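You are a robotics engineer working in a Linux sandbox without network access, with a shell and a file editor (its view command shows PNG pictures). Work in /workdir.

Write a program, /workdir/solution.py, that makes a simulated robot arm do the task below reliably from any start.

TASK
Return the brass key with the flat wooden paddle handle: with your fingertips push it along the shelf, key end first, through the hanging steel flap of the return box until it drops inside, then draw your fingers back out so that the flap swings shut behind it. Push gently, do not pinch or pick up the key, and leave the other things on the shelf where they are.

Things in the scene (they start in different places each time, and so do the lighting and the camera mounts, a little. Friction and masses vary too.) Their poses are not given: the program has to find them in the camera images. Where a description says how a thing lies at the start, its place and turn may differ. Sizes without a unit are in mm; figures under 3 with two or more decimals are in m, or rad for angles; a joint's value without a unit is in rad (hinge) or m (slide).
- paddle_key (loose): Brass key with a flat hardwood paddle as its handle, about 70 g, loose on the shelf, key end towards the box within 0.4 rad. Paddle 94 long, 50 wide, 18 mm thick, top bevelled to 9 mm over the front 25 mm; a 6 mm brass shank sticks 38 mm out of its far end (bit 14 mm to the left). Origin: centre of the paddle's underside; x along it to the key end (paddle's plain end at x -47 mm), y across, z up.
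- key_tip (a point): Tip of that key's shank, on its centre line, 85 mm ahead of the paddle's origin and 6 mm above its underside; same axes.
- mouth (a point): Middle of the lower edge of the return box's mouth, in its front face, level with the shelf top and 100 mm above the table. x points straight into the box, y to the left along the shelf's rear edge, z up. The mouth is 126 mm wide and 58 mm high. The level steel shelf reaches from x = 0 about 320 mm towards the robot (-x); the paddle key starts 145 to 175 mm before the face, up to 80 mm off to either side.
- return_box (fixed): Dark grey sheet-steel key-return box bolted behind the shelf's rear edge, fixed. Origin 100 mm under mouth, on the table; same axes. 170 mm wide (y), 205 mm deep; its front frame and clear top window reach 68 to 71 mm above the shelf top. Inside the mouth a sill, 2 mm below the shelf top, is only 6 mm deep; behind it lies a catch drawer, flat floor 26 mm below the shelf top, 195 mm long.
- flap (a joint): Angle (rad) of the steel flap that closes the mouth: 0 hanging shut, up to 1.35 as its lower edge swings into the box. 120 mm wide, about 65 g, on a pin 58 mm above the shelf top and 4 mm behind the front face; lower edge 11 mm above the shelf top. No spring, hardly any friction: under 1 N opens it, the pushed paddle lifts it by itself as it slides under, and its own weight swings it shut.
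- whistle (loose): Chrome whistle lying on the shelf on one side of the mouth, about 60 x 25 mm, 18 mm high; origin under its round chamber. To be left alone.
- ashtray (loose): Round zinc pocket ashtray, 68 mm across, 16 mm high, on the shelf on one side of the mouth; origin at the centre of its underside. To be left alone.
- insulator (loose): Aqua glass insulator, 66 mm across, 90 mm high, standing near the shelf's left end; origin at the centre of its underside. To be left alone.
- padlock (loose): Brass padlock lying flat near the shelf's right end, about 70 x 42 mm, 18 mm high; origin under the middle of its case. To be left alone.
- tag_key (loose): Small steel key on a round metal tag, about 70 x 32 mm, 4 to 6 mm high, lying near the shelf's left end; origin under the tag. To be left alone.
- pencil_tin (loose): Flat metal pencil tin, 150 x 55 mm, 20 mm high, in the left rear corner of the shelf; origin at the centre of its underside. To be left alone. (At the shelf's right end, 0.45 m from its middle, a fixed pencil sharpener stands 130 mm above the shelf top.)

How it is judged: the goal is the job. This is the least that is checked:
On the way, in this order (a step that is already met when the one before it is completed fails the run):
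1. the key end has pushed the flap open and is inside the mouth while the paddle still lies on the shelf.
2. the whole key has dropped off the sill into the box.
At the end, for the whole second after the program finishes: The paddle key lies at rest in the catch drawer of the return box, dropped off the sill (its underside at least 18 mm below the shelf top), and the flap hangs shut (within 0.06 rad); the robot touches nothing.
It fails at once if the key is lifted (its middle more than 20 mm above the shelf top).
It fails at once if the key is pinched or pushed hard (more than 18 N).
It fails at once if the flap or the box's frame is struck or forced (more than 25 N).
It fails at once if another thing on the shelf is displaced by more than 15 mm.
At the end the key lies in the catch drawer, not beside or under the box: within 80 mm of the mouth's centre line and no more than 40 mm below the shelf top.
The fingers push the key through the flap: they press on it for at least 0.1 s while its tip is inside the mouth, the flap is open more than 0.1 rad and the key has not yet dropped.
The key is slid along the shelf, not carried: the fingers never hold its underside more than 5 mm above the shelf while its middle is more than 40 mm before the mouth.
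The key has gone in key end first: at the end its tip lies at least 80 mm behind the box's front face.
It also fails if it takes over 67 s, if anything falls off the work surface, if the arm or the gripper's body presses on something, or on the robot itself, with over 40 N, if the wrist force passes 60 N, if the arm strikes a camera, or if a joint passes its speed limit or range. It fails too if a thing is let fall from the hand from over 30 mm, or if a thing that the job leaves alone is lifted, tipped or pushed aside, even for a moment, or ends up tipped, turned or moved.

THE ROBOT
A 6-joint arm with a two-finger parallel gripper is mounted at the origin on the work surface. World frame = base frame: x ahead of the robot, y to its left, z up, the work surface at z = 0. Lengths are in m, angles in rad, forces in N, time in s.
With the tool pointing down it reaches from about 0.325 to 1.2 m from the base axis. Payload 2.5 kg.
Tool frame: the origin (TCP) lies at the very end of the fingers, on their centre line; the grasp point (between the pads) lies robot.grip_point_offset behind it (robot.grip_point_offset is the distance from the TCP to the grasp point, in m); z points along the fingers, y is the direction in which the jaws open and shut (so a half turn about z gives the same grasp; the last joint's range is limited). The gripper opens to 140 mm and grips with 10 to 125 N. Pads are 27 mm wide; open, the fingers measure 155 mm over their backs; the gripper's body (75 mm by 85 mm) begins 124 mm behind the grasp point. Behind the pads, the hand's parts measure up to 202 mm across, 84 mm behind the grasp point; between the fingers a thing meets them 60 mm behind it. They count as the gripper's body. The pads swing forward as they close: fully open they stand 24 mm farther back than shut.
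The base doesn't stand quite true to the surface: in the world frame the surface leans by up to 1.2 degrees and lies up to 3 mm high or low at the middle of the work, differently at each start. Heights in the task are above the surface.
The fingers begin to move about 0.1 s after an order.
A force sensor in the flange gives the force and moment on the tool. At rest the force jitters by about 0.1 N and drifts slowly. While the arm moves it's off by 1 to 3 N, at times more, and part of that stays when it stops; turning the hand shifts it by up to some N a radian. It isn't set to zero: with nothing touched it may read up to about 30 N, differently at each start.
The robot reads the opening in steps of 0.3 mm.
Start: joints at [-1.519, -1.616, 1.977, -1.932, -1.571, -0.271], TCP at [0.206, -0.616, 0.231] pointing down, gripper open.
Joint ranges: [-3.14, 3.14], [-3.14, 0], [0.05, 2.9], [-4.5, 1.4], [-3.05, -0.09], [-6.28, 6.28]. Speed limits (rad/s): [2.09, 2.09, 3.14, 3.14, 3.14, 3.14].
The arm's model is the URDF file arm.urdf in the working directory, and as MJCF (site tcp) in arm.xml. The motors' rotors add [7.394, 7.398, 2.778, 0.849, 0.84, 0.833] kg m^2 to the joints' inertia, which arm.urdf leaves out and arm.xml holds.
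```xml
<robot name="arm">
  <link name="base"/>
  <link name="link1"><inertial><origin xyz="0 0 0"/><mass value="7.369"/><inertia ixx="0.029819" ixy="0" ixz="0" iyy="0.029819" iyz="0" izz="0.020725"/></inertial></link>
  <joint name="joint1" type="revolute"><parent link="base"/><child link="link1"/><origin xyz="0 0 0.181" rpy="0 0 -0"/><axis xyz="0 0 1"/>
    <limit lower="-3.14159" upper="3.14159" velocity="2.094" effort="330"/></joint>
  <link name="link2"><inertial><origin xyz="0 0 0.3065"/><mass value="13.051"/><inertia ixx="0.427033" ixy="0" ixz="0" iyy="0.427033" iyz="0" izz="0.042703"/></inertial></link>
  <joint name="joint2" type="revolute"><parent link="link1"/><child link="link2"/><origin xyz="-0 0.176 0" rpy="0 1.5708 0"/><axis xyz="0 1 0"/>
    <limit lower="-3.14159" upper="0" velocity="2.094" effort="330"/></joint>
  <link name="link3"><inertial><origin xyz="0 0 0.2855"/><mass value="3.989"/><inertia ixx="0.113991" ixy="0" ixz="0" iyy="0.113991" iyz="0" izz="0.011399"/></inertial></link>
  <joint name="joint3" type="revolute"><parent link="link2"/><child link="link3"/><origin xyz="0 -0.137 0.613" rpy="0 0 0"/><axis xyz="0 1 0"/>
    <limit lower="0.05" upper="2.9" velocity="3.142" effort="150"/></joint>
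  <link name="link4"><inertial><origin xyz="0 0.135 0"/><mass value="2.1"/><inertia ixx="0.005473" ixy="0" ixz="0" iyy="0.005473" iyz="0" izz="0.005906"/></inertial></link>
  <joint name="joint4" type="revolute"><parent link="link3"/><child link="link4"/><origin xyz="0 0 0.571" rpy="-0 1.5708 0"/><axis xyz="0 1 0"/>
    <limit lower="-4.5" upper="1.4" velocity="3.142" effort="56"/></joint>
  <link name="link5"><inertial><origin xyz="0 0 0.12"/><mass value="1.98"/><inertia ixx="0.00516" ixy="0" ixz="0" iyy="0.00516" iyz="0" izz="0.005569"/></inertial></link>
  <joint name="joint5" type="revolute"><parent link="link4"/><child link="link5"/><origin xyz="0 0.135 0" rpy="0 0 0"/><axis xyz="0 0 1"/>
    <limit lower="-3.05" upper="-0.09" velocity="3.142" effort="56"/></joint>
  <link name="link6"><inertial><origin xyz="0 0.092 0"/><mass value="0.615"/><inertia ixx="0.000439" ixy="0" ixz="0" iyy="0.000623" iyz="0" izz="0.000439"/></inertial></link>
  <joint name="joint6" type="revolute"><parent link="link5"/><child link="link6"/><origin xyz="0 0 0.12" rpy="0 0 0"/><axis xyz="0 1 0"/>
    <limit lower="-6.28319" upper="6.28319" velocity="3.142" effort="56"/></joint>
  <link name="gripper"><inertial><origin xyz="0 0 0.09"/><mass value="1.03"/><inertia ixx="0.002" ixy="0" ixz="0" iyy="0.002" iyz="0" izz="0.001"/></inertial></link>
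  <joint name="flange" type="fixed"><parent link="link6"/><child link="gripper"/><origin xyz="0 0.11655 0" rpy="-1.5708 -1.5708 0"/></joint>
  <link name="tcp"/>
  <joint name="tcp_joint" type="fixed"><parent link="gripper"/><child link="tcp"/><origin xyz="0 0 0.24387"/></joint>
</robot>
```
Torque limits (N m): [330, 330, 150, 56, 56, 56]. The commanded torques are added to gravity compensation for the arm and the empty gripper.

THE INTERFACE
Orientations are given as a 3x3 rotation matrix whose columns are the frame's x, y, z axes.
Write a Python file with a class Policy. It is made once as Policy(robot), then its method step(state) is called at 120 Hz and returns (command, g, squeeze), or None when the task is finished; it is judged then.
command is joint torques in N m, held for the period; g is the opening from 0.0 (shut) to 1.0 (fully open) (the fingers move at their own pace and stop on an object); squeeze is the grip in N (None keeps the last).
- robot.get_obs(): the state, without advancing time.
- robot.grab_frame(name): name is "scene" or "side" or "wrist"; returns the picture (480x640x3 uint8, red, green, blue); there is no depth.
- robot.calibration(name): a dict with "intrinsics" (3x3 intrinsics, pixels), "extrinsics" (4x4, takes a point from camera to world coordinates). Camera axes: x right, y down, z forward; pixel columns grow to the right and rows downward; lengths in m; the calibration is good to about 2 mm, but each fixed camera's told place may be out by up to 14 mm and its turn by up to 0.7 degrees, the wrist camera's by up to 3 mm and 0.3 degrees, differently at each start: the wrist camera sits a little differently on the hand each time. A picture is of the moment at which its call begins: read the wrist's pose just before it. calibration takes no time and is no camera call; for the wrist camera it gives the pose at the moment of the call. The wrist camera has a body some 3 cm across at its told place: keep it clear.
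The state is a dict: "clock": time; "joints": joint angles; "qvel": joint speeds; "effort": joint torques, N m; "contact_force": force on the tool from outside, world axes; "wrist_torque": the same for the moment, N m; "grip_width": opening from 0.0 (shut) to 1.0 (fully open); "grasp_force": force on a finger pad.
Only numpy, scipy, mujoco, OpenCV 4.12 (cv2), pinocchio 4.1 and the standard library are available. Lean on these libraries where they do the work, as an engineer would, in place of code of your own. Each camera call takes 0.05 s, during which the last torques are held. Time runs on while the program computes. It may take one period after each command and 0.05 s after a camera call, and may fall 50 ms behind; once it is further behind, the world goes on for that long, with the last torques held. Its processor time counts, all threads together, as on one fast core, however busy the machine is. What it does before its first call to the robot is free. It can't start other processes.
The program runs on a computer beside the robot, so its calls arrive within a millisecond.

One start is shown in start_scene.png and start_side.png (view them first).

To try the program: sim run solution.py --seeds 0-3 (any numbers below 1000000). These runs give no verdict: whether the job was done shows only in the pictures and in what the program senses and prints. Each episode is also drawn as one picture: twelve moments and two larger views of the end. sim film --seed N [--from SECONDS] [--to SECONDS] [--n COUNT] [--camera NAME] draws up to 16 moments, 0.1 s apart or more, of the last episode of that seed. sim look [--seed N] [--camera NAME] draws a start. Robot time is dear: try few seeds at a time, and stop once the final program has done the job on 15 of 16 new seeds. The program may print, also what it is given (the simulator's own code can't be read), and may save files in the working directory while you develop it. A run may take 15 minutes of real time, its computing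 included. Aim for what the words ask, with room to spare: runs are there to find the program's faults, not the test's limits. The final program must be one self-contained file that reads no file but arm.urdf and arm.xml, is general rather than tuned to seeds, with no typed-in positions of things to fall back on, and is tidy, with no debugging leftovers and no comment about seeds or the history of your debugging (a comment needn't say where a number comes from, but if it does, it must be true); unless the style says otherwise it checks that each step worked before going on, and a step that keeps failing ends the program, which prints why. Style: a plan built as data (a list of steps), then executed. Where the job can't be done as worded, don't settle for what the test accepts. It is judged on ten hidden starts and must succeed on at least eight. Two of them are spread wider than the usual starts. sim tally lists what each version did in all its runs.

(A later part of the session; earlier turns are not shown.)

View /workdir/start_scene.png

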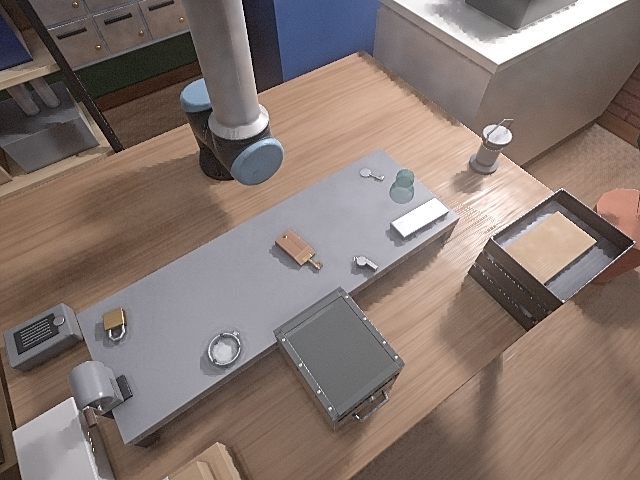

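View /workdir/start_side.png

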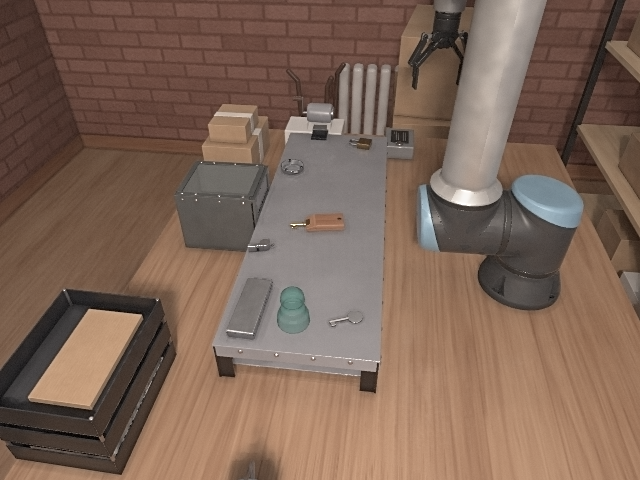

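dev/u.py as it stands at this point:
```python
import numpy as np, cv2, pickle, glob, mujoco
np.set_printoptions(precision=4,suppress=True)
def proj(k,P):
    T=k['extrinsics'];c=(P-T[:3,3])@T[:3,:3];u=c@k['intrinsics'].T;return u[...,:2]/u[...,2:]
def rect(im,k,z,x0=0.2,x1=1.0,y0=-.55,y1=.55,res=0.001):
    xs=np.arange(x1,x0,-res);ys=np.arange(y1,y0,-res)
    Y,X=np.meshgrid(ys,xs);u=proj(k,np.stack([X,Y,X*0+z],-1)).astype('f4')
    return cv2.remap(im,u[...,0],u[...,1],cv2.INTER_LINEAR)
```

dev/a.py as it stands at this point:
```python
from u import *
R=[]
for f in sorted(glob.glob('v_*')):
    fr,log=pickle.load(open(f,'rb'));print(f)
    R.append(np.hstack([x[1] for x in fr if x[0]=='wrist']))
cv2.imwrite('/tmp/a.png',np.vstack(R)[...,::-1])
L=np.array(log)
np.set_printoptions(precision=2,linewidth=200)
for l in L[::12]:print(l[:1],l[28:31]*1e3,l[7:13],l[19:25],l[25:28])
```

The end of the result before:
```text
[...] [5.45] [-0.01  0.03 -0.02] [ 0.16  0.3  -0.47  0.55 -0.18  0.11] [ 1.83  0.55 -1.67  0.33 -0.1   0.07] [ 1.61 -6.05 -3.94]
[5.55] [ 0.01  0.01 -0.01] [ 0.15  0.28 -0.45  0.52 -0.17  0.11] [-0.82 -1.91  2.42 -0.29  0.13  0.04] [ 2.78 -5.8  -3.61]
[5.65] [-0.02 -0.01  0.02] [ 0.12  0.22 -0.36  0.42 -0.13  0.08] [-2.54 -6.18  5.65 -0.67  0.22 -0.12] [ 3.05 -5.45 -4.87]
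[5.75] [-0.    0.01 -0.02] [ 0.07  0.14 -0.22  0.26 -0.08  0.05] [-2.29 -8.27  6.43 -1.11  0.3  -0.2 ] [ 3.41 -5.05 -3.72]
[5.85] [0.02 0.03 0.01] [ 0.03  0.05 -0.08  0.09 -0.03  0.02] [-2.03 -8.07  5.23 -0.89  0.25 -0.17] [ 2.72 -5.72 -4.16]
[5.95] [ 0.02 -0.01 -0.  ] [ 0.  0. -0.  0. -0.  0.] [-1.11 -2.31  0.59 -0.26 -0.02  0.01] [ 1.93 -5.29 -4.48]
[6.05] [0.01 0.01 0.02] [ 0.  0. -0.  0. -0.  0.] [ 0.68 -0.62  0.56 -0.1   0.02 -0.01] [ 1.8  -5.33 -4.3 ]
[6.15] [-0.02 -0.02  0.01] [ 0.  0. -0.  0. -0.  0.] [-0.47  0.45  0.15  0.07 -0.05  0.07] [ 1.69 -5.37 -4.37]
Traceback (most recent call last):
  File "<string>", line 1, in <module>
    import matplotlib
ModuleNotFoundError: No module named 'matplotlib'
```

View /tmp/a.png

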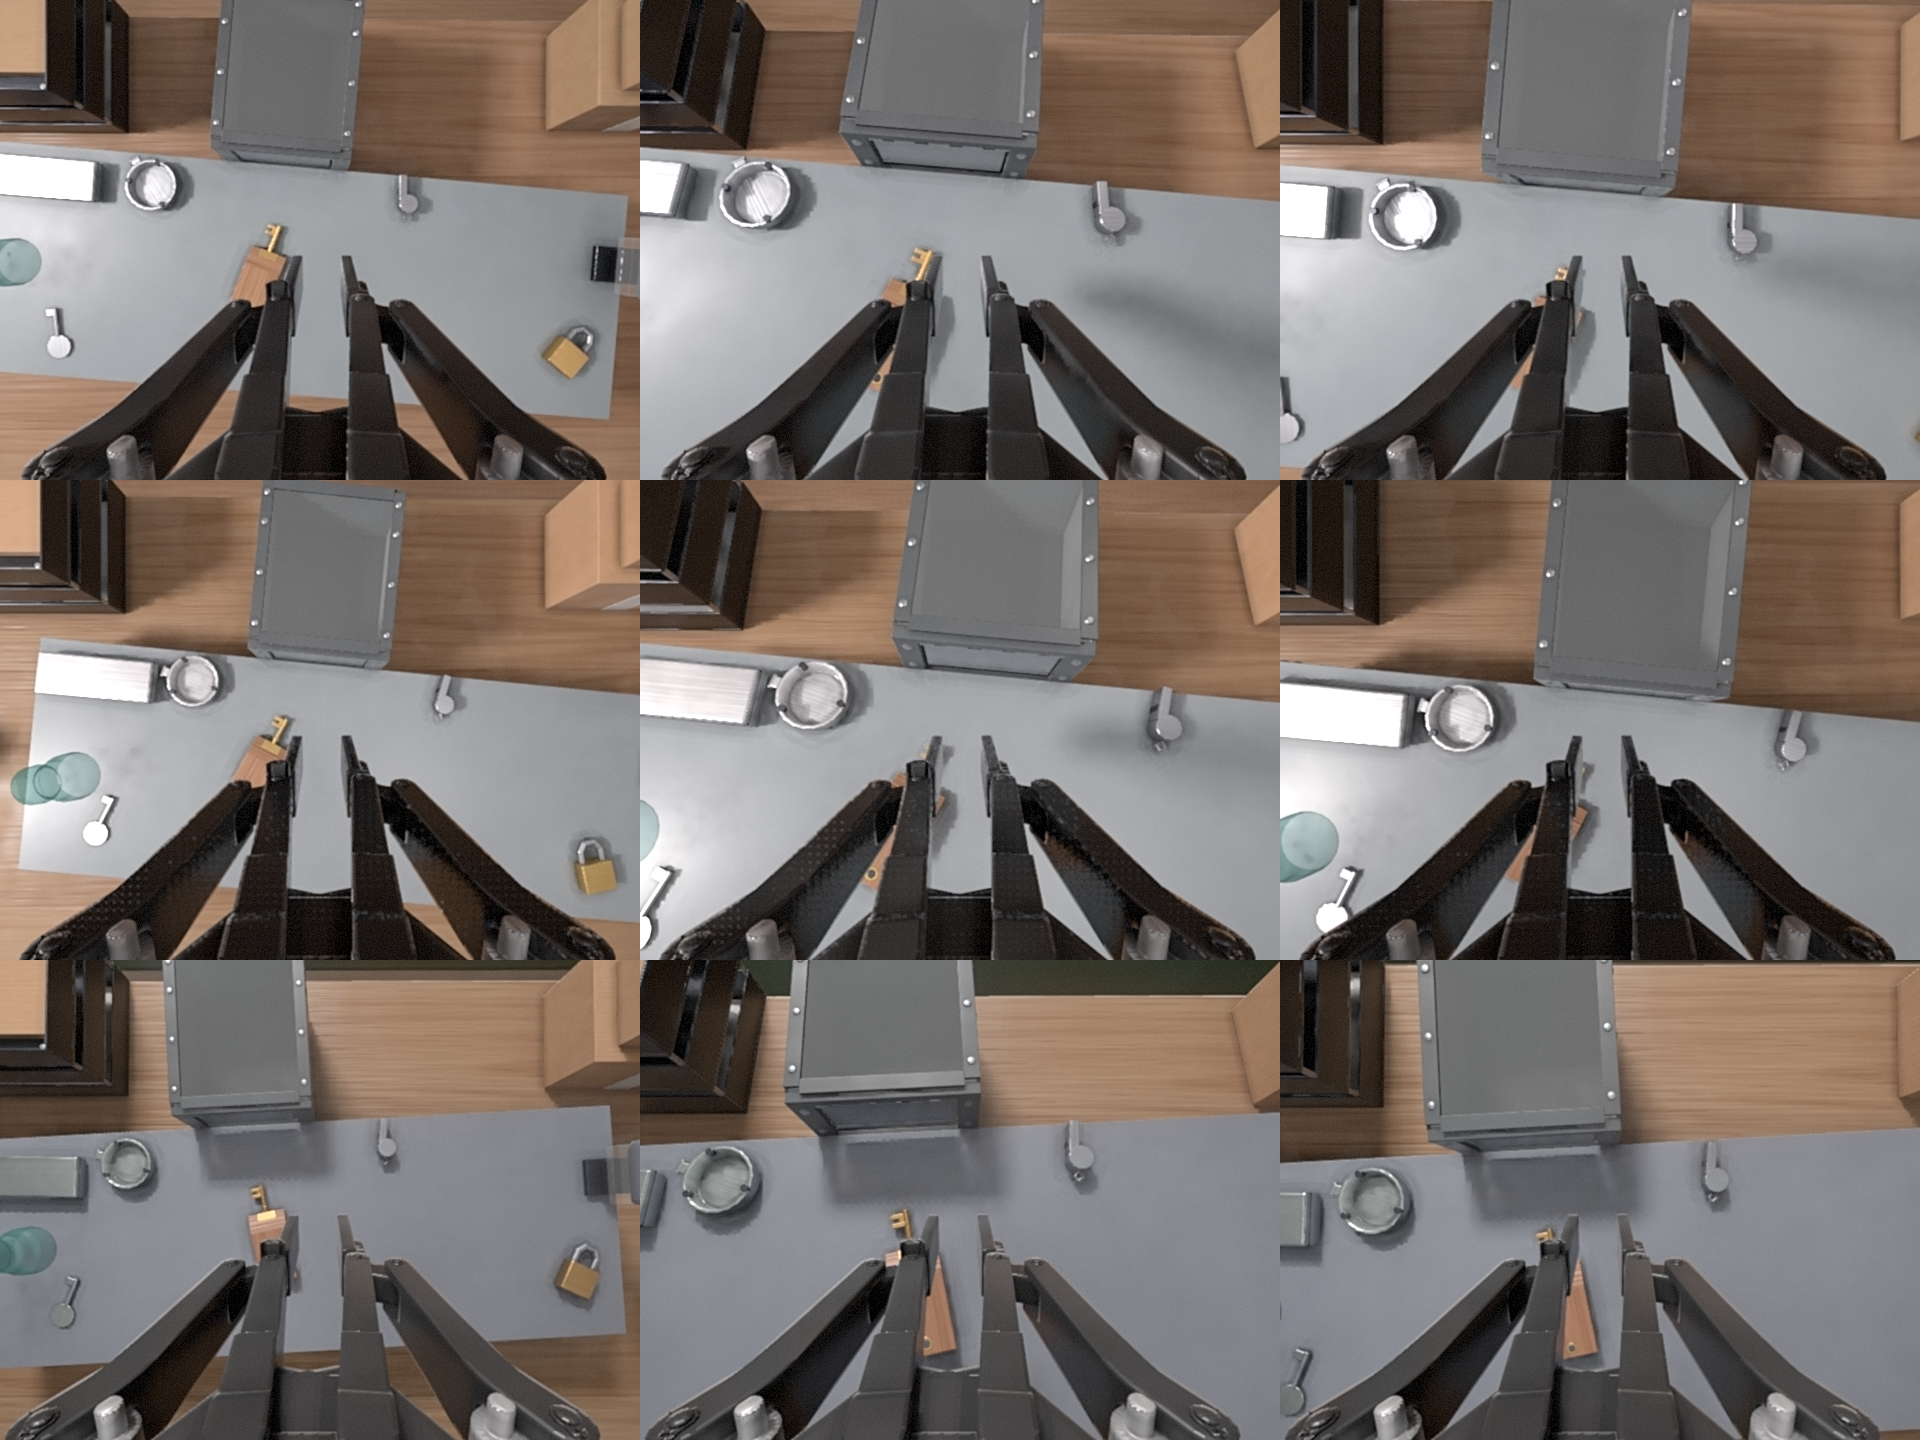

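```bash
cd /workdir/dev; cat > a.py <<'E'
from u import *
R=[]
for f in sorted(glob.glob('v_*')):
    fr,log=pickle.load(open(f,'rb'));print(f)
    c,im,k,(p,Rm),o=fr[3]
    T=np.eye(4);T[:3,:3]=Rm;T[:3,3]=p
    print(np.linalg.inv(T)@k['extrinsics'],k['intrinsics'].ravel(),o['grip_width'])
    w=o['grip_width']*.07
    u=proj(k,np.array([[a*.0135,b*w,0] for a in(1,-1) for b in (1,-1)])@Rm.T+p);print(u.ravel())
    z=cv2.resize(im[240:340,260:380],None,fx=5,fy=5,interpolation=cv2.INTER_CUBIC)
    for q in u: cv2.circle(z,tuple(((q-[260,240]+.5)*5).astype(int)),3,(255,0,0),-1)
    R.append(np.hstack([z,cv2.resize(im[60:227,130:470],(1020,500),interpolation=cv2.INTER_CUBIC)]))
cv2.imwrite('/tmp/a.png',np.vstack(R)[...,::-1])
cv2.imwrite('/tmp/b.png',cv2.resize(fr[4][1][0:330,120:560],None,fx=3,fy=3,interpolation=cv2.INTER_CUBIC)[...,::-1])
E
python3 a.py
```

View /tmp/a.png

View /tmp/b.png

```text
v_91349.pkl
[[-0.0001 -0.9738 -0.2275  0.0771]
 [ 1.     -0.0003  0.0008  0.0027]
 [-0.0008 -0.2275  0.9738 -0.2248]
 [ 0.      0.      0.      1.    ]] [332.7215   0.     324.2037   0.     332.7215 237.2568   0.       0.
   1.    ] 0.19045
[339.0362 252.6241 301.0187 252.6356 338.6586 288.7543 301.6164 288.7687]
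v_94698.pkl
[[-0.0001 -0.9738 -0.2275  0.0771]
 [ 1.     -0.0002  0.0008  0.0027]
 [-0.0008 -0.2275  0.9738 -0.2248]
 [ 0.      0.      0.      1.    ]] [332.7215   0.     324.2037   0.     332.7215 237.2568   0.       0.
   1.    ] 0.19045
[339.0566 252.6497 301.0419 252.6605 338.6781 288.7771 301.6384 288.7908]
v_94902.pkl
[[-0.0001 -0.9738 -0.2275  0.0771]
 [ 1.     -0.0003  0.0008  0.0028]
 [-0.0008 -0.2275  0.9738 -0.2248]
 [ 0.      0.      0.      1.    ]] [332.7215   0.     324.2037   0.     332.7215 237.2568   0.       0.
   1.    ] 0.19045
[339.0324 252.6368 301.0166 252.6493 338.656  288.7657 301.6153 288.781 ]
```

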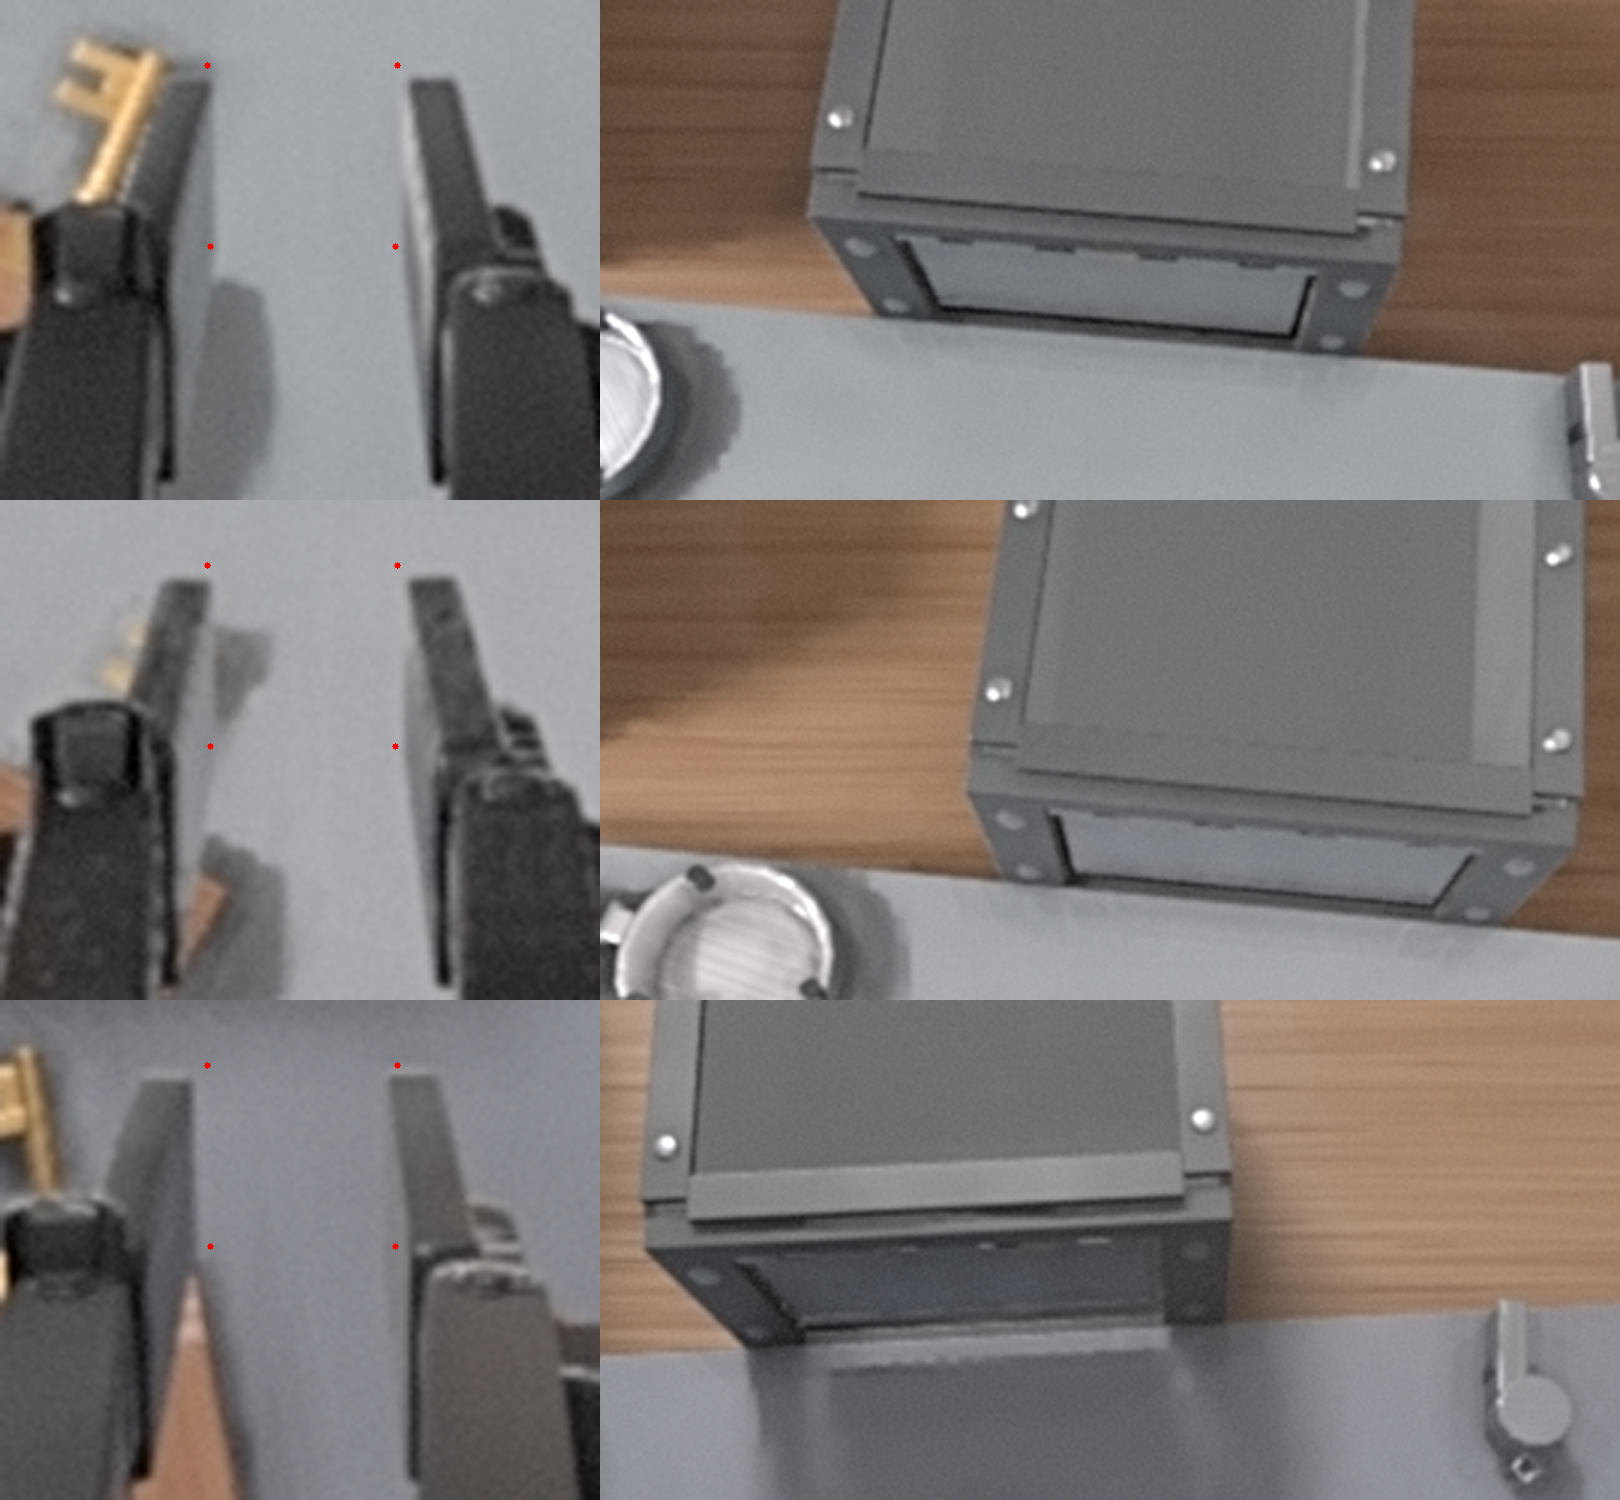

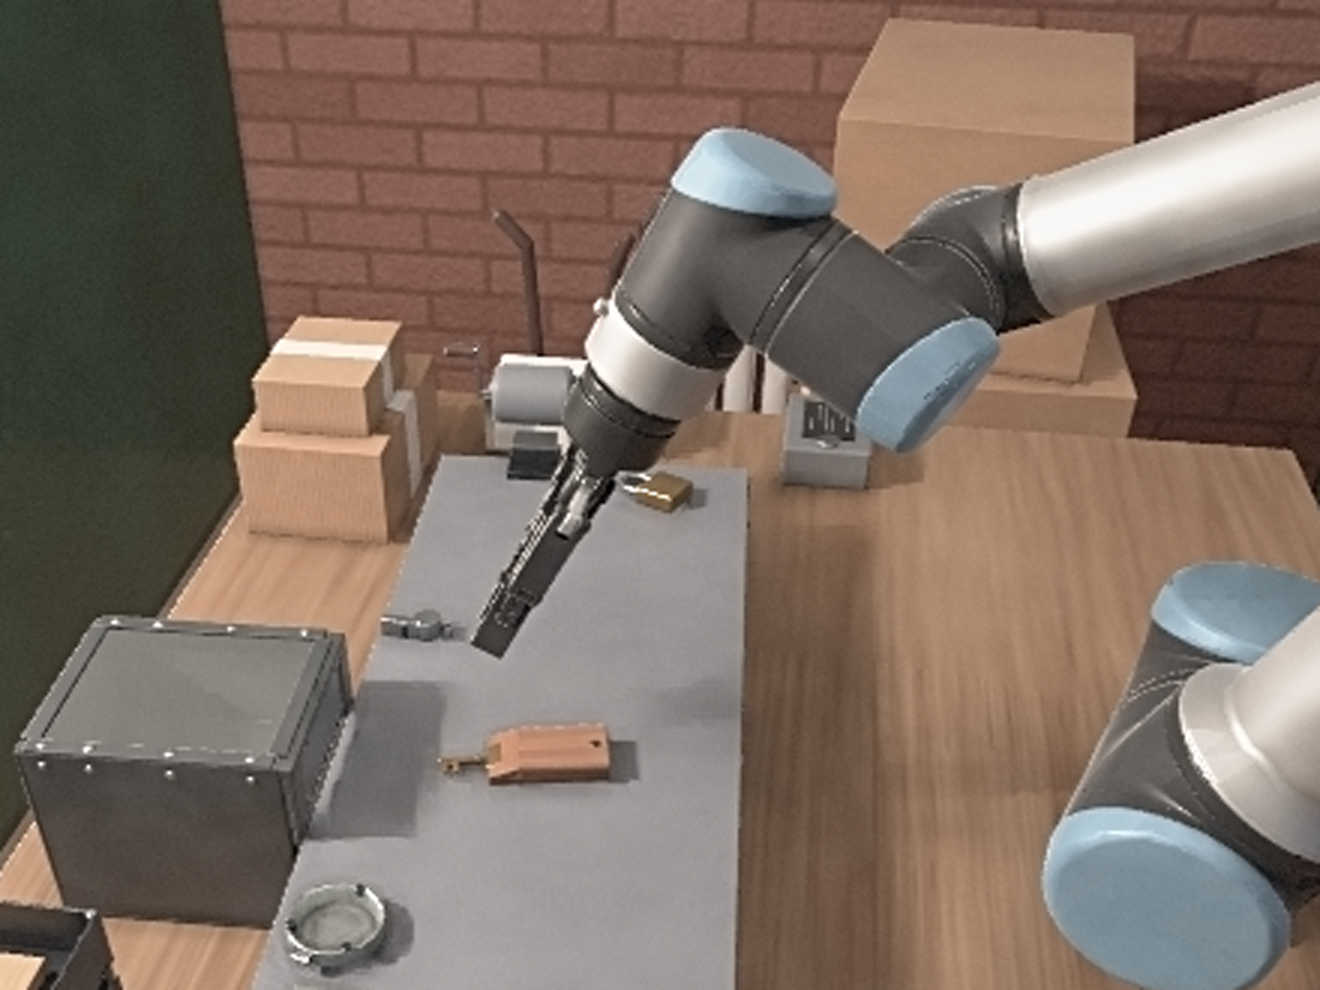

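```bash
cd /workdir; cat > solution.py <<'E'
"""Push the paddle key along the shelf and through the flap of the return box.

The job is the list PLAN at the end of this file. Each step is a generator that yields once per
control period and raises StepFailed when its own check fails.

Most geometry is in the mouth frame: x into the box, y to the left, z up from the shelf top.
A key pose is (x, y, yaw) in that frame.
"""
from dataclasses import dataclass
from typing import Callable

import cv2
import mujoco
import numpy as np
import pinocchio as pin
from scipy.interpolate import CubicHermiteSpline, CubicSpline
from scipy.optimize import least_squares

cv2.setNumThreads(1)

# Robot
PERIOD = 1 / 120
JOINT_SPEED = 0.6 * np.array([2.09, 2.09, 3.14, 3.14, 3.14, 3.14])
TORQUE_LIMIT = np.array([330, 330, 150, 56, 56, 56])
BANDWIDTH = 30.0
FULL_OPENING = 0.140
PAD_WIDTH = 0.027

# Shelf, box and key
SHELF_HEIGHT = 0.100
SHELF_DEPTH = 0.320
BOX_HALF_WIDTH = 0.085
BOX_TOP = 0.070
SILL_DEPTH = 0.006
DRAWER_FLOOR = -0.026
PADDLE_HALF_LENGTH = 0.047
PADDLE_HALF_WIDTH = 0.025
KEY_TIP = 0.085
PADDLE = np.array([(x, y, z) for y in (-PADDLE_HALF_WIDTH, PADDLE_HALF_WIDTH)
                   for x, z in ((-0.047, 0), (-0.047, 0.018), (0.022, 0.018), (0.047, 0.009), (0.047, 0))])

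# Pushing. Two fingertips side by side keep the paddle square; neither gap can take the paddle in.
END_GAP = 0.026
SIDE_GAP = 0.042
SIDE_PUSH_AT = 0.008      # along the paddle, near the key's centre of mass
SIDE_RADIUS = 0.090       # turning radius of a push on the paddle's side
END_RADIUS = 0.075        # tightest turning radius of a push on its plain end
LANE = 0.012              # the key is aimed at most this far from the mouth's centre line
STANDOFF = 0.009          # the fingers come down this far from the paddle
HOVER = 0.10              # fingertip height between pushes, above the box and the loose things
PUSH_SPEED = 0.035
FORCE_LIMIT = 9.0
TOUCH_FORCE = 3.0

# Leaning by LEAN, the fingers would meet the mouth's upper edge with their tips 19 mm inside.
LEAN = 0.40
PUSH_DEPTH = 0.014
PUSH_HEIGHT = PAD_WIDTH * np.sin(LEAN) + 0.002


class StepFailed(Exception):
    """A step's check did not pass; the message says why."""


# ---------------------------------------------------------------- geometry

def transform(position, rotvec=(0, 0, 0)):
    return pin.SE3(pin.exp3(np.array(rotvec, float)), np.array(position, float)).homogeneous


def apply(pose, points):
    return np.asarray(points) @ pose[:3, :3].T + pose[:3, 3]


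def planar(pose, z=0.0):
    return transform((pose[0], pose[1], z), (0, 0, pose[2]))


def fingers(x, y, z, yaw=0.0, lean=0.0):
    """Tool pose with the fingertips' leading edge at (x, y, z), facing yaw, the hand leaning back."""
    return (planar((x, y, yaw), z) @ transform((0, 0, 0), (0, -lean, 0))
            @ transform((-PAD_WIDTH / 2, 0, 0), (np.pi, 0, 0)))


def behind_key(key, gap=0.0, lean=0.0):
    return planar(key) @ fingers(-PADDLE_HALF_LENGTH - gap, 0, PUSH_HEIGHT, lean=lean)


def beside_key(key, side, gap=0.0):
    return planar(key) @ fingers(SIDE_PUSH_AT, side * (PADDLE_HALF_WIDTH + gap), 0.003, -side * np.pi / 2)


def hovering(pose):
    return transform((0, 0, HOVER - pose[2, 3])) @ pose


def straight(start, end, count=20):
    turn = pin.log3(start[:3, :3].T @ end[:3, :3])
    return [transform(u * (end - start)[:3, 3]) @ start @ transform((0, 0, 0), u * turn)
            for u in np.linspace(0, 1, count)]


# ---------------------------------------------------------------- push paths

def steering(key):
    """The paddle's nose, the run in which it must straighten, and the y where one even arc would end."""
    nose = apply(planar(key), (PADDLE_HALF_LENGTH, 0, 0))
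    run = max(-nose[0], 0.07)
    return nose, run, nose[1] + run * np.tan(key[2]) / 2


def end_push_path(key):
    """Key poses for a push on the plain end right into the box, or None if the curve is too tight.

    Pushed from behind, the paddle steers like a cart whose axle is near its nose.
    """
    nose, run, arc_end = steering(key)
    curve = CubicHermiteSpline([nose[0], nose[0] + run], [nose[1], np.clip(arc_end, -LANE, LANE)],
                               [np.tan(key[2]), 0])
    x = np.linspace(nose[0], PUSH_DEPTH + 2 * PADDLE_HALF_LENGTH, 80)
    on_curve = np.minimum(x, nose[0] + run)
    y, yaw = curve(on_curve), np.arctan(curve(on_curve, 1))
    if np.abs(curve(on_curve, 2) * np.cos(yaw) ** 3).max() > 1 / END_RADIUS:
        return None
    return np.c_[x - PADDLE_HALF_LENGTH * np.cos(yaw), y - PADDLE_HALF_LENGTH * np.sin(yaw), yaw]


def side_push_path(key):
    """The side to push on (+1 is left) and key poses that square the key and aim it at the mouth."""
    side = np.sign(steering(key)[2])
    stride = 0.002
    pivot = np.array([SIDE_PUSH_AT, -side * PADDLE_HALF_WIDTH, 0])
    path = [np.array(key)]
    while side * steering(path[-1])[2] > 0:
        yaw = path[-1][2]
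        turn = np.clip(-yaw / 3, -stride / SIDE_RADIUS, stride / SIDE_RADIUS)
        moved = planar(path[-1]) @ transform(pivot - (0, side * stride, 0), (0, 0, turn))
        path.append(np.r_[apply(moved, -pivot)[:2], yaw + turn])
    return side, path


# ---------------------------------------------------------------- vision

@dataclass
class View:
    image: np.ndarray
    intrinsics: np.ndarray
    camera: np.ndarray

    def __post_init__(self):
        red, green, blue = cv2.split(cv2.GaussianBlur(self.image.astype(np.float32), (0, 0), 0.8))
        self.brightness = (red + green + blue) / 3
        self.redness = red - blue
        self.warmth = self.redness / (self.brightness + 20)   # high on wood and brass, near 0 on steel

    def project(self, frame, points, mount=np.eye(4)):
        """Pixels of points given in frame; mount corrects the camera's told pose."""
        rays = apply(np.linalg.solve(self.camera @ mount, frame), points) @ self.intrinsics.T
        return rays[..., :2] / np.maximum(rays[..., 2:], 1e-3)


def sample(channel, pixels):
    return cv2.remap(channel, pixels.astype(np.float32), None, cv2.INTER_LINEAR)


def grid(x_range, y_range, z, pitch):
    x, y = np.meshgrid(np.arange(*x_range, pitch), np.arange(*y_range, pitch), indexing="ij")
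    return np.stack([x, y, np.full_like(x, z)], axis=-1)


def unobstructed(pixels):
    """Which wrist camera pixels are inside the picture and clear of the open fingers."""
    u, v = pixels[..., 0], pixels[..., 1]
    return (u > 10) & (u < 630) & (v > 10) & ((v < 250) | ((np.abs(u - 320) < 90) & (v < 370)))


def unit_normal(start, end):
    along = end - start
    return along[..., ::-1] * (1, -1) / np.linalg.norm(along, axis=-1, keepdims=True)


class Edges:
    """Pixels where wood meets steel, found within reach of the projections of 3D segments.

    Seen in the picture, the wood lies to the right of each segment.
    """

    def __init__(self, view, frame, mount, segments, reach):
        ends = view.project(frame, segments, mount)
        counts = np.clip(np.linalg.norm(ends[:, 1] - ends[:, 0], axis=1) // 3, 1, 50).astype(int)
        index = np.repeat(np.arange(len(ends)), counts)
        share = np.concatenate([(np.arange(n) + 0.5) / n for n in counts])[:, None]
        start, end = ends[index, 0], ends[index, 1]
        centres, normals = start + share * (end - start), unit_normal(start, end)
        offsets = np.arange(-reach - 1, reach + 1.1, 0.25)
        profile = sample(view.redness, centres[:, None] + offsets[:, None] * normals[:, None])
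        fall = profile[:, :-8] - profile[:, 8:]
        pixels = centres + offsets[fall.argmax(axis=1) + 4, None] * normals
        found = unobstructed(centres) & unobstructed(pixels) & (fall.max(axis=1) > 7)
        self.view, self.index, self.pixels = view, index[found], pixels[found]

    def errors(self, frame, mount, segments):
        ends = self.view.project(frame, segments, mount)[self.index]
        return np.sum((self.pixels - ends[:, 0]) * unit_normal(ends[:, 0], ends[:, 1]), axis=1)


def spot_key(views):
    """Rough world position of the key in the fixed cameras: a patch of wood ringed by bare steel."""
    pitch = 0.006
    points = grid((0.1, 1.2), (-0.8, 0.8), SHELF_HEIGHT + 0.012, pitch)
    radius = pitch * np.hypot(*np.mgrid[-19:20, -19:20])
    disc, ring = radius < 0.030, (radius > 0.075) & (radius < 0.115)
    score = 0
    for view in views:
        pixels = view.project(np.eye(4), points)
        wood = np.clip((sample(view.warmth, pixels) - 0.12) / 0.15, 0, 1)
        steel = (1 - wood) * (sample(view.brightness, pixels) > 50)
        score += cv2.filter2D(wood, -1, disc / disc.sum()) * cv2.filter2D(steel, -1, ring / ring.sum()) ** 4
    if score.max() < 0.4:
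        raise StepFailed("the fixed cameras show no paddle key on the shelf")
    return points.reshape(-1, 3)[score.argmax()]


def spot_mouth(view, key_position):
    """Rough mouth frame: the shelf's rear edge beyond the key, then the box along that edge."""
    def scan(frame, points):
        pixels = view.project(frame, points)
        return np.clip(sample(view.warmth, pixels), 0, 0.4), unobstructed(pixels)

    pitch = 0.003
    bearing = np.arctan2(key_position[1], key_position[0])
    ahead = grid((0.08, 0.26), (-0.33, 0.33), 0, pitch)[:, ::5]
    candidates = []
    for yaw in bearing + np.arange(-0.8, 0.8, 0.02):
        frame = planar((*key_position[:2], yaw), SHELF_HEIGHT)
        warmth, seen = scan(frame, ahead)
        rise = ((warmth[4:] - warmth[:-4]) * (seen[4:] & seen[:-4])).sum(axis=1)
        candidates.append((rise.max(), frame @ transform((ahead[rise.argmax() + 2, 0, 0], 0, 0))))
    edge = max(candidates, key=lambda candidate: candidate[0])[1]

    across = grid((0.02, 0.12), (-0.27, 0.27), BOX_TOP, pitch)
    profile = scan(edge, across)[0].mean(axis=0)
    width = round(2 * BOX_HALF_WIDTH / pitch)
    template = np.r_[np.full(6, 1 / 12), np.full(width, -1 / width), np.full(6, 1 / 12)]
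    match = np.correlate(profile, template, "valid")
    if match.max() < 0.08:
        raise StepFailed("no return box is seen behind the shelf")
    return edge @ transform((0, across[0, match.argmax() + len(template) // 2, 1], 0))


def station_outline(shelf_depth):
    """The shelf's rear and front edges and the side edges of the box's top."""
    return np.array([[(0, -0.42, 0), (0, -0.11, 0)],
                     [(0, 0.11, 0), (0, 0.36, 0)],
                     [(-shelf_depth, 0.36, 0), (-shelf_depth, -0.42, 0)],
                     [(0.015, -BOX_HALF_WIDTH, BOX_TOP), (0.19, -BOX_HALF_WIDTH, BOX_TOP)],
                     [(0.19, BOX_HALF_WIDTH, BOX_TOP), (0.015, BOX_HALF_WIDTH, BOX_TOP)]])


def fit_station(views, guess, touched=()):
    """Mouth frame and wrist camera correction that best explain the views and the touched shelf points."""
    def model(p):
        return guess @ transform(p[:3], p[3:6]), transform(p[6:9], p[9:12]), station_outline(SHELF_DEPTH + p[12])

    def residuals(p):
        mouth, mount, outline = model(p)
        heights = [(point - mouth[:3, 3]) @ mouth[:3, 2] / 0.00005 for point in touched]
        priors = np.r_[mouth[:2, 2] / 0.015, p[6:9] / 0.002, p[9:12] / 0.003, p[12] / 0.005]
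        return np.concatenate([e.errors(mouth, mount, outline) for e in edges] + [heights, priors])

    params = np.zeros(13)
    for reach in (14, 3):
        edges = [Edges(view, *model(params), reach) for view in views]
        params = least_squares(residuals, params, loss="soft_l1", x_scale=0.01, ftol=1e-4, max_nfev=25).x
    matched = np.concatenate([e.index[np.abs(e.errors(*model(params))) < 1.5] for e in edges])
    right, left, _, box_right, box_left = np.bincount(matched, minlength=5)
    if min(right + left, box_right, box_left) < 10 * len(views):
        raise StepFailed("the outline of the shelf and the box does not match the pictures")
    return model(params)[:2]


def fit_key(view, mouth, mount, x_range, floor):
    """Pose of the key lying at height floor within x_range: from its blob, then from the paddle's outline."""
    pitch = 0.002
    half_width = 0.2 if floor == 0 else 0.07
    points = grid(x_range, (-half_width, half_width), floor + 0.012, pitch)
    warmth = sample(view.warmth, view.project(mouth, points, mount))
    steel, wood = np.percentile(warmth, (40, 98.5))
    mask = (warmth > steel + max(0.4 * (wood - steel), 0.04)).astype(np.uint8)
    mask = cv2.morphologyEx(mask, cv2.MORPH_OPEN, cv2.getStructuringElement(cv2.MORPH_ELLIPSE, (13, 13)))
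    count, labels, stats, _ = cv2.connectedComponentsWithStats(mask)
    sizes = stats[1:, cv2.CC_STAT_AREA] * pitch ** 2 / (4 * PADDLE_HALF_LENGTH * PADDLE_HALF_WIDTH)
    if count < 2 or np.abs(sizes - 1).min() > 0.45:
        raise StepFailed("the paddle is not seen where it should lie")
    blob = points[labels == 1 + np.abs(sizes - 1).argmin(), :2]
    axis = np.linalg.eigh(np.cov(blob.T))[1][:, 1]
    key = np.r_[blob.mean(axis=0), np.arctan(axis[1] / axis[0])]

    for reach in (9, 3):
        corners = view.project(mouth @ planar(key, floor), PADDLE, mount)
        hull = cv2.convexHull(corners.astype(np.float32), returnPoints=False).ravel()
        outline = np.stack([PADDLE[hull], PADDLE[np.roll(hull, -1)]], axis=1)
        edges = Edges(view, mouth @ planar(key, floor), mount, outline, reach)
        if len(edges.index) < 25:
            raise StepFailed("the paddle's outline is too faint")
        fit = least_squares(lambda k: edges.errors(mouth @ planar(k, floor), mount, outline), key,
                            loss="cauchy", x_scale=(0.001, 0.001, 0.02), ftol=1e-4, max_nfev=25)
        key = fit.x
    if np.mean(np.abs(fit.fun) < 2) < 0.6:
        raise StepFailed("the paddle's outline does not match the picture")
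    return key


# ---------------------------------------------------------------- arm

class Arm:
    """Computed-torque joint control, and motions as generators that move its set point."""

    def __init__(self, robot):
        self.model = mujoco.MjModel.from_xml_path("arm.xml")
        self.model.opt.gravity[:] = 0
        self.data = mujoco.MjData(self.model)
        self.robot = robot
        state = robot.get_obs()
        self.q, self.qd, self.qdd = np.array(state["joints"]), np.zeros(6), np.zeros(6)
        self.force = np.array(state["contact_force"])
        self.integral = np.zeros(6)
        self.opening = 1.0
        self.coasting = False

    def clock(self):
        return self.robot.get_obs()["clock"]

    def command(self):
        state = self.robot.get_obs()
        self.force += 0.4 * (state["contact_force"] - self.force)
        error = self.q - state["joints"]
        self.integral = np.clip(self.integral + 4 * PERIOD * error, -0.002, 0.002)
        feedback = BANDWIDTH ** 2 * (error + self.integral) + 1.6 * BANDWIDTH * (self.qd - state["qvel"])
        self.data.qpos[:], self.data.qvel[:], self.data.qacc[:] = state["joints"], self.qd, self.qdd + feedback
        mujoco.mj_inverse(self.model, self.data)
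        torque = np.zeros(6) if self.coasting else np.clip(self.data.qfrc_inverse, -TORQUE_LIMIT, TORQUE_LIMIT)
        return torque, self.opening, 10.0

    def pose(self, q=None):
        self.data.qpos[:] = self.q if q is None else q
        mujoco.mj_kinematics(self.model, self.data)
        return pin.SE3(self.data.site_xmat[0].reshape(3, 3), self.data.site_xpos[0]).homogeneous

    def solve(self, target, q):
        jacobian = np.zeros((6, 6))
        low, high = self.model.jnt_range.T
        for _ in range(60):
            pose = self.pose(q)
            error = np.concatenate([(target - pose)[:3, 3], pin.log3(target[:3, :3] @ pose[:3, :3].T)])
            if np.abs(error).max() < 1e-6 and np.all((q > low + 0.03) & (q < high - 0.03)):
                return q
            mujoco.mj_comPos(self.model, self.data)
            mujoco.mj_jacSite(self.model, self.data, jacobian[:3], jacobian[3:], 0)
            change = np.linalg.solve(jacobian, error)
            q = q + change / max(1, np.abs(change).max() / 0.2)
        raise StepFailed("a pose is out of the arm's reach")

    def wait(self, seconds):
        end = self.clock() + seconds
        while self.clock() < end:
            yield

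    def coast(self):
        """Leave the resting arm on gravity compensation alone, so that it stays put during a long pause."""
        self.coasting = True
        yield
        self.coasting = False

    def set_gap(self, gap):
        self.opening = gap / FULL_OPENING

    def await_fingers(self):
        end = self.clock() + 3.0
        while abs(self.robot.get_obs()["grip_width"] - self.opening) > 0.015:
            if self.clock() > end:
                raise StepFailed("the fingers did not reach their opening")
            yield

    def run(self, joints, duration, ramp=0.4, stop=None):
        """Follow evenly spaced joint waypoints. Returns False if stop() cut the motion short."""
        spline = CubicSpline(np.linspace(0, 1, len(joints)), joints)
        duration = max(duration, ramp, (np.abs(spline(spline.x, 1)) / JOINT_SPEED).max())

        def ramped(t):
            """Distance, speed and acceleration t after starting smoothly up to unit speed."""
            s = np.clip(t / ramp, 0, 1)
            return np.array([ramp * (s ** 3 - s ** 4 / 2) + max(t - ramp, 0),
                             3 * s ** 2 - 2 * s ** 3, 6 * s * (1 - s) / ramp])

        yield
        start, t = self.clock(), 0.0
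        while t < duration + ramp:
            if stop and stop():
                self.q, self.qd, self.qdd = np.array(self.robot.get_obs()["joints"]), np.zeros(6), np.zeros(6)
                return False
            t = self.clock() - start
            u, ud, udd = (ramped(t) - ramped(t - duration)) / duration
            self.q, self.qd, self.qdd = spline(u), spline(u, 1) * ud, spline(u, 2) * ud ** 2 + spline(u, 1) * udd
            yield
        return True

    def swing(self, target):
        """Go to a world pose through free space, straight in the joints."""
        yield from self.run([self.q, self.solve(target, self.q)], 0.5, ramp=0.5)

    def follow(self, poses, speed, stop=None):
        """Follow evenly spaced world poses, the first of which is the present one."""
        joints = [self.q]
        for pose in poses[1:]:
            joints.append(self.solve(pose, joints[-1]))
        length = np.linalg.norm(np.diff(np.array(poses)[:, :3, 3], axis=0), axis=1).sum()
        return (yield from self.run(joints, length / speed, stop=stop))


# ---------------------------------------------------------------- the job

class Job:
    """The steps of the plan and what they have found out so far."""

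    def __init__(self, robot):
        self.robot = robot
        self.arm = Arm(robot)
        self.rough_key = None     # world position from the fixed cameras
        self.mouth = None         # mouth frame in the world
        self.mount = None         # correction to the wrist camera's told pose
        self.views = []           # wrist views of the shelf and the box
        self.key = None           # latest key pose
        self.path = None          # key poses of the push still to be made

    def look(self, camera="wrist"):
        yield from self.arm.wait(0.2)
        yield from self.arm.coast()
        calibration = self.robot.calibration(camera)
        return View(self.robot.grab_frame(camera), calibration["intrinsics"], calibration["extrinsics"])

    def hand(self):
        return np.linalg.solve(self.mouth, self.arm.pose())

    def move(self, target, speed=0.3):
        yield from self.arm.follow(straight(self.arm.pose(), self.mouth @ target), speed)

    def gently(self, poses, speed):
        """Follow poses, giving up as soon as the wrist feels more than a light push."""
        yield from self.arm.wait(0.1)
        rest = self.arm.force.copy()
        if not (yield from self.arm.follow([self.mouth @ pose for pose in poses], speed,
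                                           lambda: np.linalg.norm(self.arm.force - rest) > FORCE_LIMIT)):
            raise StepFailed("the fingers met too much resistance")

    def come_down(self, target, gap):
        self.arm.set_gap(gap)
        yield from self.move(hovering(target))
        yield from self.arm.await_fingers()
        yield from self.move(transform((0, 0, 0.03 - target[2, 3])) @ target)
        yield from self.gently(straight(self.hand(), target), PUSH_SPEED)

    def back_off(self):
        """Draw the fingertips back from the key, and out of the mouth if they are in it, then lift them."""
        if self.mouth is None or self.hand()[2, 3] > HOVER - 0.01:
            return
        hand = self.hand()
        facing = np.r_[hand[:2, 0], 0] / np.linalg.norm(hand[:2, 0])
        distance = 0.04 if hand[0, 3] > -0.025 else 0.005
        yield from self.move(transform(-distance * facing) @ hand, 0.06)
        yield from self.move(hovering(self.hand()))

    def see_key_on_shelf(self):
        view = yield from self.look()
        self.key = fit_key(view, self.mouth, self.mount, (0.02 - SHELF_DEPTH, -0.005), 0)

    def find_key(self):
        views = [(yield from self.look("scene")), (yield from self.look("side"))]
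        self.rough_key = spot_key(views)

    def find_box(self):
        height = SHELF_HEIGHT + 0.23
        here = self.arm.pose()
        yield from self.arm.swing(transform((0, 0, height - here[2, 3])) @ here)
        x, y, _ = self.rough_key
        yield from self.arm.swing(planar((x, y, np.arctan2(y, x))) @ fingers(0.06, 0, height, lean=0.23))
        view = yield from self.look()
        self.views = [view]
        self.mouth, self.mount = fit_station(self.views, spot_mouth(view, self.rough_key))

    def survey_box(self):
        """Views with the hand turned both ways tell the camera's mounting error from the box's place."""
        for x, side in ((-0.04, 1), (-0.16, -1)):
            yield from self.arm.swing(self.mouth @ fingers(x, -side * 0.01, 0.15, side * 1.4))
            self.views.append((yield from self.look()))
        self.mouth, self.mount = fit_station(self.views, self.mouth)
        self.key = fit_key(self.views[0], self.mouth, self.mount, (0.02 - SHELF_DEPTH, -0.005), 0)

    def feel_shelf(self):
        """Touch the bare shelf before the box, away from the key, with the fingers as they will push."""
        tip = apply(planar(self.key), (KEY_TIP, 0, 0))
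        y = tip[1] - np.copysign(max(0.06, abs(tip[1])), tip[1])
        level = PAD_WIDTH * np.sin(LEAN)
        above, below = (fingers(-0.018, y, level + dz, lean=LEAN) for dz in (0.006, -0.007))
        yield from self.come_down(above, END_GAP)
        yield from self.arm.wait(0.2)
        rest = self.arm.force[2]
        missed = yield from self.arm.follow(straight(self.arm.pose(), self.mouth @ below), 0.005,
                                            lambda: self.arm.force[2] - rest > TOUCH_FORCE)
        touched = apply(self.arm.pose(), (-PAD_WIDTH / 2, 0, 0))
        yield from self.move(hovering(above))
        if missed or apply(np.linalg.inv(self.mouth), touched)[2] > 0.005:
            raise StepFailed("the shelf is not felt at the height where it is seen")
        yield from self.arm.wait(0.1)
        yield from self.arm.coast()
        self.mouth, self.mount = fit_station(self.views, self.mouth, [touched])

    def measure_key(self):
        self.arm.set_gap(FULL_OPENING)
        yield from self.move(fingers(self.key[0] - 0.02, self.key[1], HOVER))
        yield from self.arm.await_fingers()
        yield from self.see_key_on_shelf()

    def line_up_key(self):
        """If the key cannot be steered into the mouth from where it lies, first nudge it sideways."""
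        if end_push_path(self.key) is None:
            side, path = side_push_path(self.key)
            lead_in = [beside_key(self.key, side, gap) for gap in np.linspace(STANDOFF, 0, 4, endpoint=False)]
            yield from self.come_down(lead_in[0], SIDE_GAP)
            yield from self.gently(lead_in + [beside_key(key, side) for key in path], PUSH_SPEED)
            self.key = path[-1]
            yield from self.back_off()
            yield from self.measure_key()
        self.path = end_push_path(self.key)
        if self.path is None:
            raise StepFailed("the key is still out of line with the mouth")

    def push_to_flap(self):
        yield from self.come_down(behind_key(self.key, STANDOFF), END_GAP)
        yield from self.gently(straight(self.hand(), behind_key(self.key)), PUSH_SPEED / 2)
        count = np.sum(self.path[:, 0] + KEY_TIP < -0.005)
        if count > 1:
            yield from self.gently([behind_key(key) for key in self.path[:count]], PUSH_SPEED)
            self.path = self.path[count - 1:]
        yield from self.see_key_on_shelf()
        if np.any(np.abs(self.key - self.path[0]) > (0.006, 0.007, 0.12)):
            raise StepFailed("the key slipped on the fingertips")

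    def push_through_flap(self):
        """The hand leans back before the key starts to tip, so that the fingertips can pass the sill."""
        share = np.interp(self.path[:, 0], (self.path[0, 0], max(-0.02, self.path[0, 0] + 0.03)), (0, 1))
        leans = LEAN * share ** 2 * (3 - 2 * share)
        yield from self.gently([behind_key(key, lean=lean) for key, lean in zip(self.path, leans)], PUSH_SPEED)
        yield from self.arm.wait(0.4)

    def withdraw(self):
        """The flap rests on the fingertips: leaving slowly lets it down without setting it swinging."""
        yield from self.move(transform((-PUSH_DEPTH, 0, 0)) @ self.hand(), 0.01)
        yield from self.back_off()

    def confirm_return(self):
        self.arm.set_gap(FULL_OPENING)
        yield from self.move(fingers(0.04, 0, HOVER + 0.02, lean=0.1))
        yield from self.arm.await_fingers()
        view = yield from self.look()
        yield from self.move(fingers(-0.06, 0, HOVER, lean=0.5))
        yield from self.look()
        yield from self.look()
        self.key = fit_key(view, self.mouth, self.mount, (-0.01, 0.18), DRAWER_FLOOR)


@dataclass(frozen=True)
class Step:
    name: str
    action: Callable
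    retry_from: str       # the step to go back to when this one fails
    attempts: int = 3


PLAN = [
    Step("find key", Job.find_key, "find key"),
    Step("find box", Job.find_box, "find box"),
    Step("survey box", Job.survey_box, "find box"),
    Step("feel shelf", Job.feel_shelf, "feel shelf"),
    Step("measure key", Job.measure_key, "measure key"),
    Step("line up key", Job.line_up_key, "measure key"),
    Step("push to flap", Job.push_to_flap, "measure key"),
    Step("push through flap", Job.push_through_flap, "measure key"),
    Step("withdraw", Job.withdraw, "withdraw"),
    Step("confirm return", Job.confirm_return, "confirm return", 1),
]


def execute(plan, job):
    names = [step.name for step in plan]
    failures = dict.fromkeys(names, 0)
    index = 0
    while index < len(plan):
        step = plan[index]
        try:
            yield from step.action(job)
            index += 1
        except StepFailed as reason:
            failures[step.name] += 1
            print(f"'{step.name}' failed (attempt {failures[step.name]} of {step.attempts}): {reason}")
            yield from job.back_off()
            if failures[step.name] == step.attempts:
                print(f"Stopping at '{step.name}': {reason}")
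                return
            index = names.index(step.retry_from)
    print("The key lies in the drawer and the flap is shut.")


class Policy:
    def __init__(self, robot):
        self.job = Job(robot)
        self.progress = execute(PLAN, self.job)

    def step(self, state):
        try:
            next(self.progress)
        except StopIteration:
            return None
        return self.job.arm.command()
E
cat > dev/tail.py <<'E'

# ---- instrumentation
import pickle, time
np.set_printoptions(precision=2,suppress=True,linewidth=200)
REC={'views':[],'log':[]}
_fs,_fk,_look=fit_station,fit_key,Job.look
def fit_station(v,g,t=()):
    t0=time.process_time();m,c=_fs(v,g,t)
    if len(t): print('touch h',round(apply(np.linalg.inv(g),t[0])[2]*1e3,2));REC['touch']=t
    print('mouth',m[:3,3]*1e3,np.degrees(pin.log3(m[:3,:3])),'mount',c[:3,3]*1e3,np.degrees(pin.log3(c[:3,:3])),'cpu %.2f'%(time.process_time()-t0));return m,c
def fit_key(*a,**k):
    r=_fk(*a,**k);j=REC['job']
    print('t %.1f key'%j.arm.clock(),r*[1e3,1e3,1],'exp',None if j.key is None else (j.key if j.path is None else j.path[0])*[1e3,1e3,1]);return r
def look(s,c='wrist'):
    v=yield from _look(s,c);REC['views'].append((v.image,v.intrinsics,v.camera,s.arm.pose()));return v
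Job.look=look
_P=Policy
class Policy(_P):
    def step(s,st):
        REC['job']=j=s.job
        r=_P.step(s,st)
        REC['log'].append(np.r_[st['clock'],st['contact_force'],apply(j.arm.pose(st['joints']),(PAD_WIDTH/2,0,0)),st['grasp_force'],st['joints']])
        if r is None:
            REC.pop('job');REC.update(mouth=j.mouth,mount=j.mount)
            n='r_%d'%int(REC['views'][0][2][0,3]*1e5);print(n)
            pickle.dump(REC,open('/workdir/dev/%s.pkl'%n,'wb'))
        return r
E
cat solution.py dev/tail.py > dev/t.py; sim run dev/t.py --seeds 0
```

```text
seed 0: ran (29.11 s)
  peaks (forces smoothed over 0.04 s; joint_speed as a share of its limit): {'wrist_N': 4.15, 'joint_speed': 0.6}
  printed:
    mouth [648.98   5.18 108.6 ] [-1.85  1.43 -5.98] mount [ 0. -0.  0.] [ 0.04 -0.03 -0.  ] cpu 0.02
    mouth [650.74   7.1  118.52] [ 0.47 -0.4  -4.43] mount [ -2.42   0.08 -10.77] [-0.02  0.38 -0.96] cpu 0.02
    t 7.1 key [-157.93   67.91   -0.4 ] exp None
    'feel shelf' failed (attempt 1 of 3): the shelf is not felt at the height where it is seen
    'feel shelf' failed (attempt 2 of 3): the shelf is not felt at the height where it is seen
    'feel shelf' failed (attempt 3 of 3): the shelf is not felt at the height where it is seen
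    Stopping at 'feel shelf': the shelf is not felt at the height where it is seen
    r_94698
seed 0 drawn, picture: /workdir/pics/film_5_0.png
1 run
```

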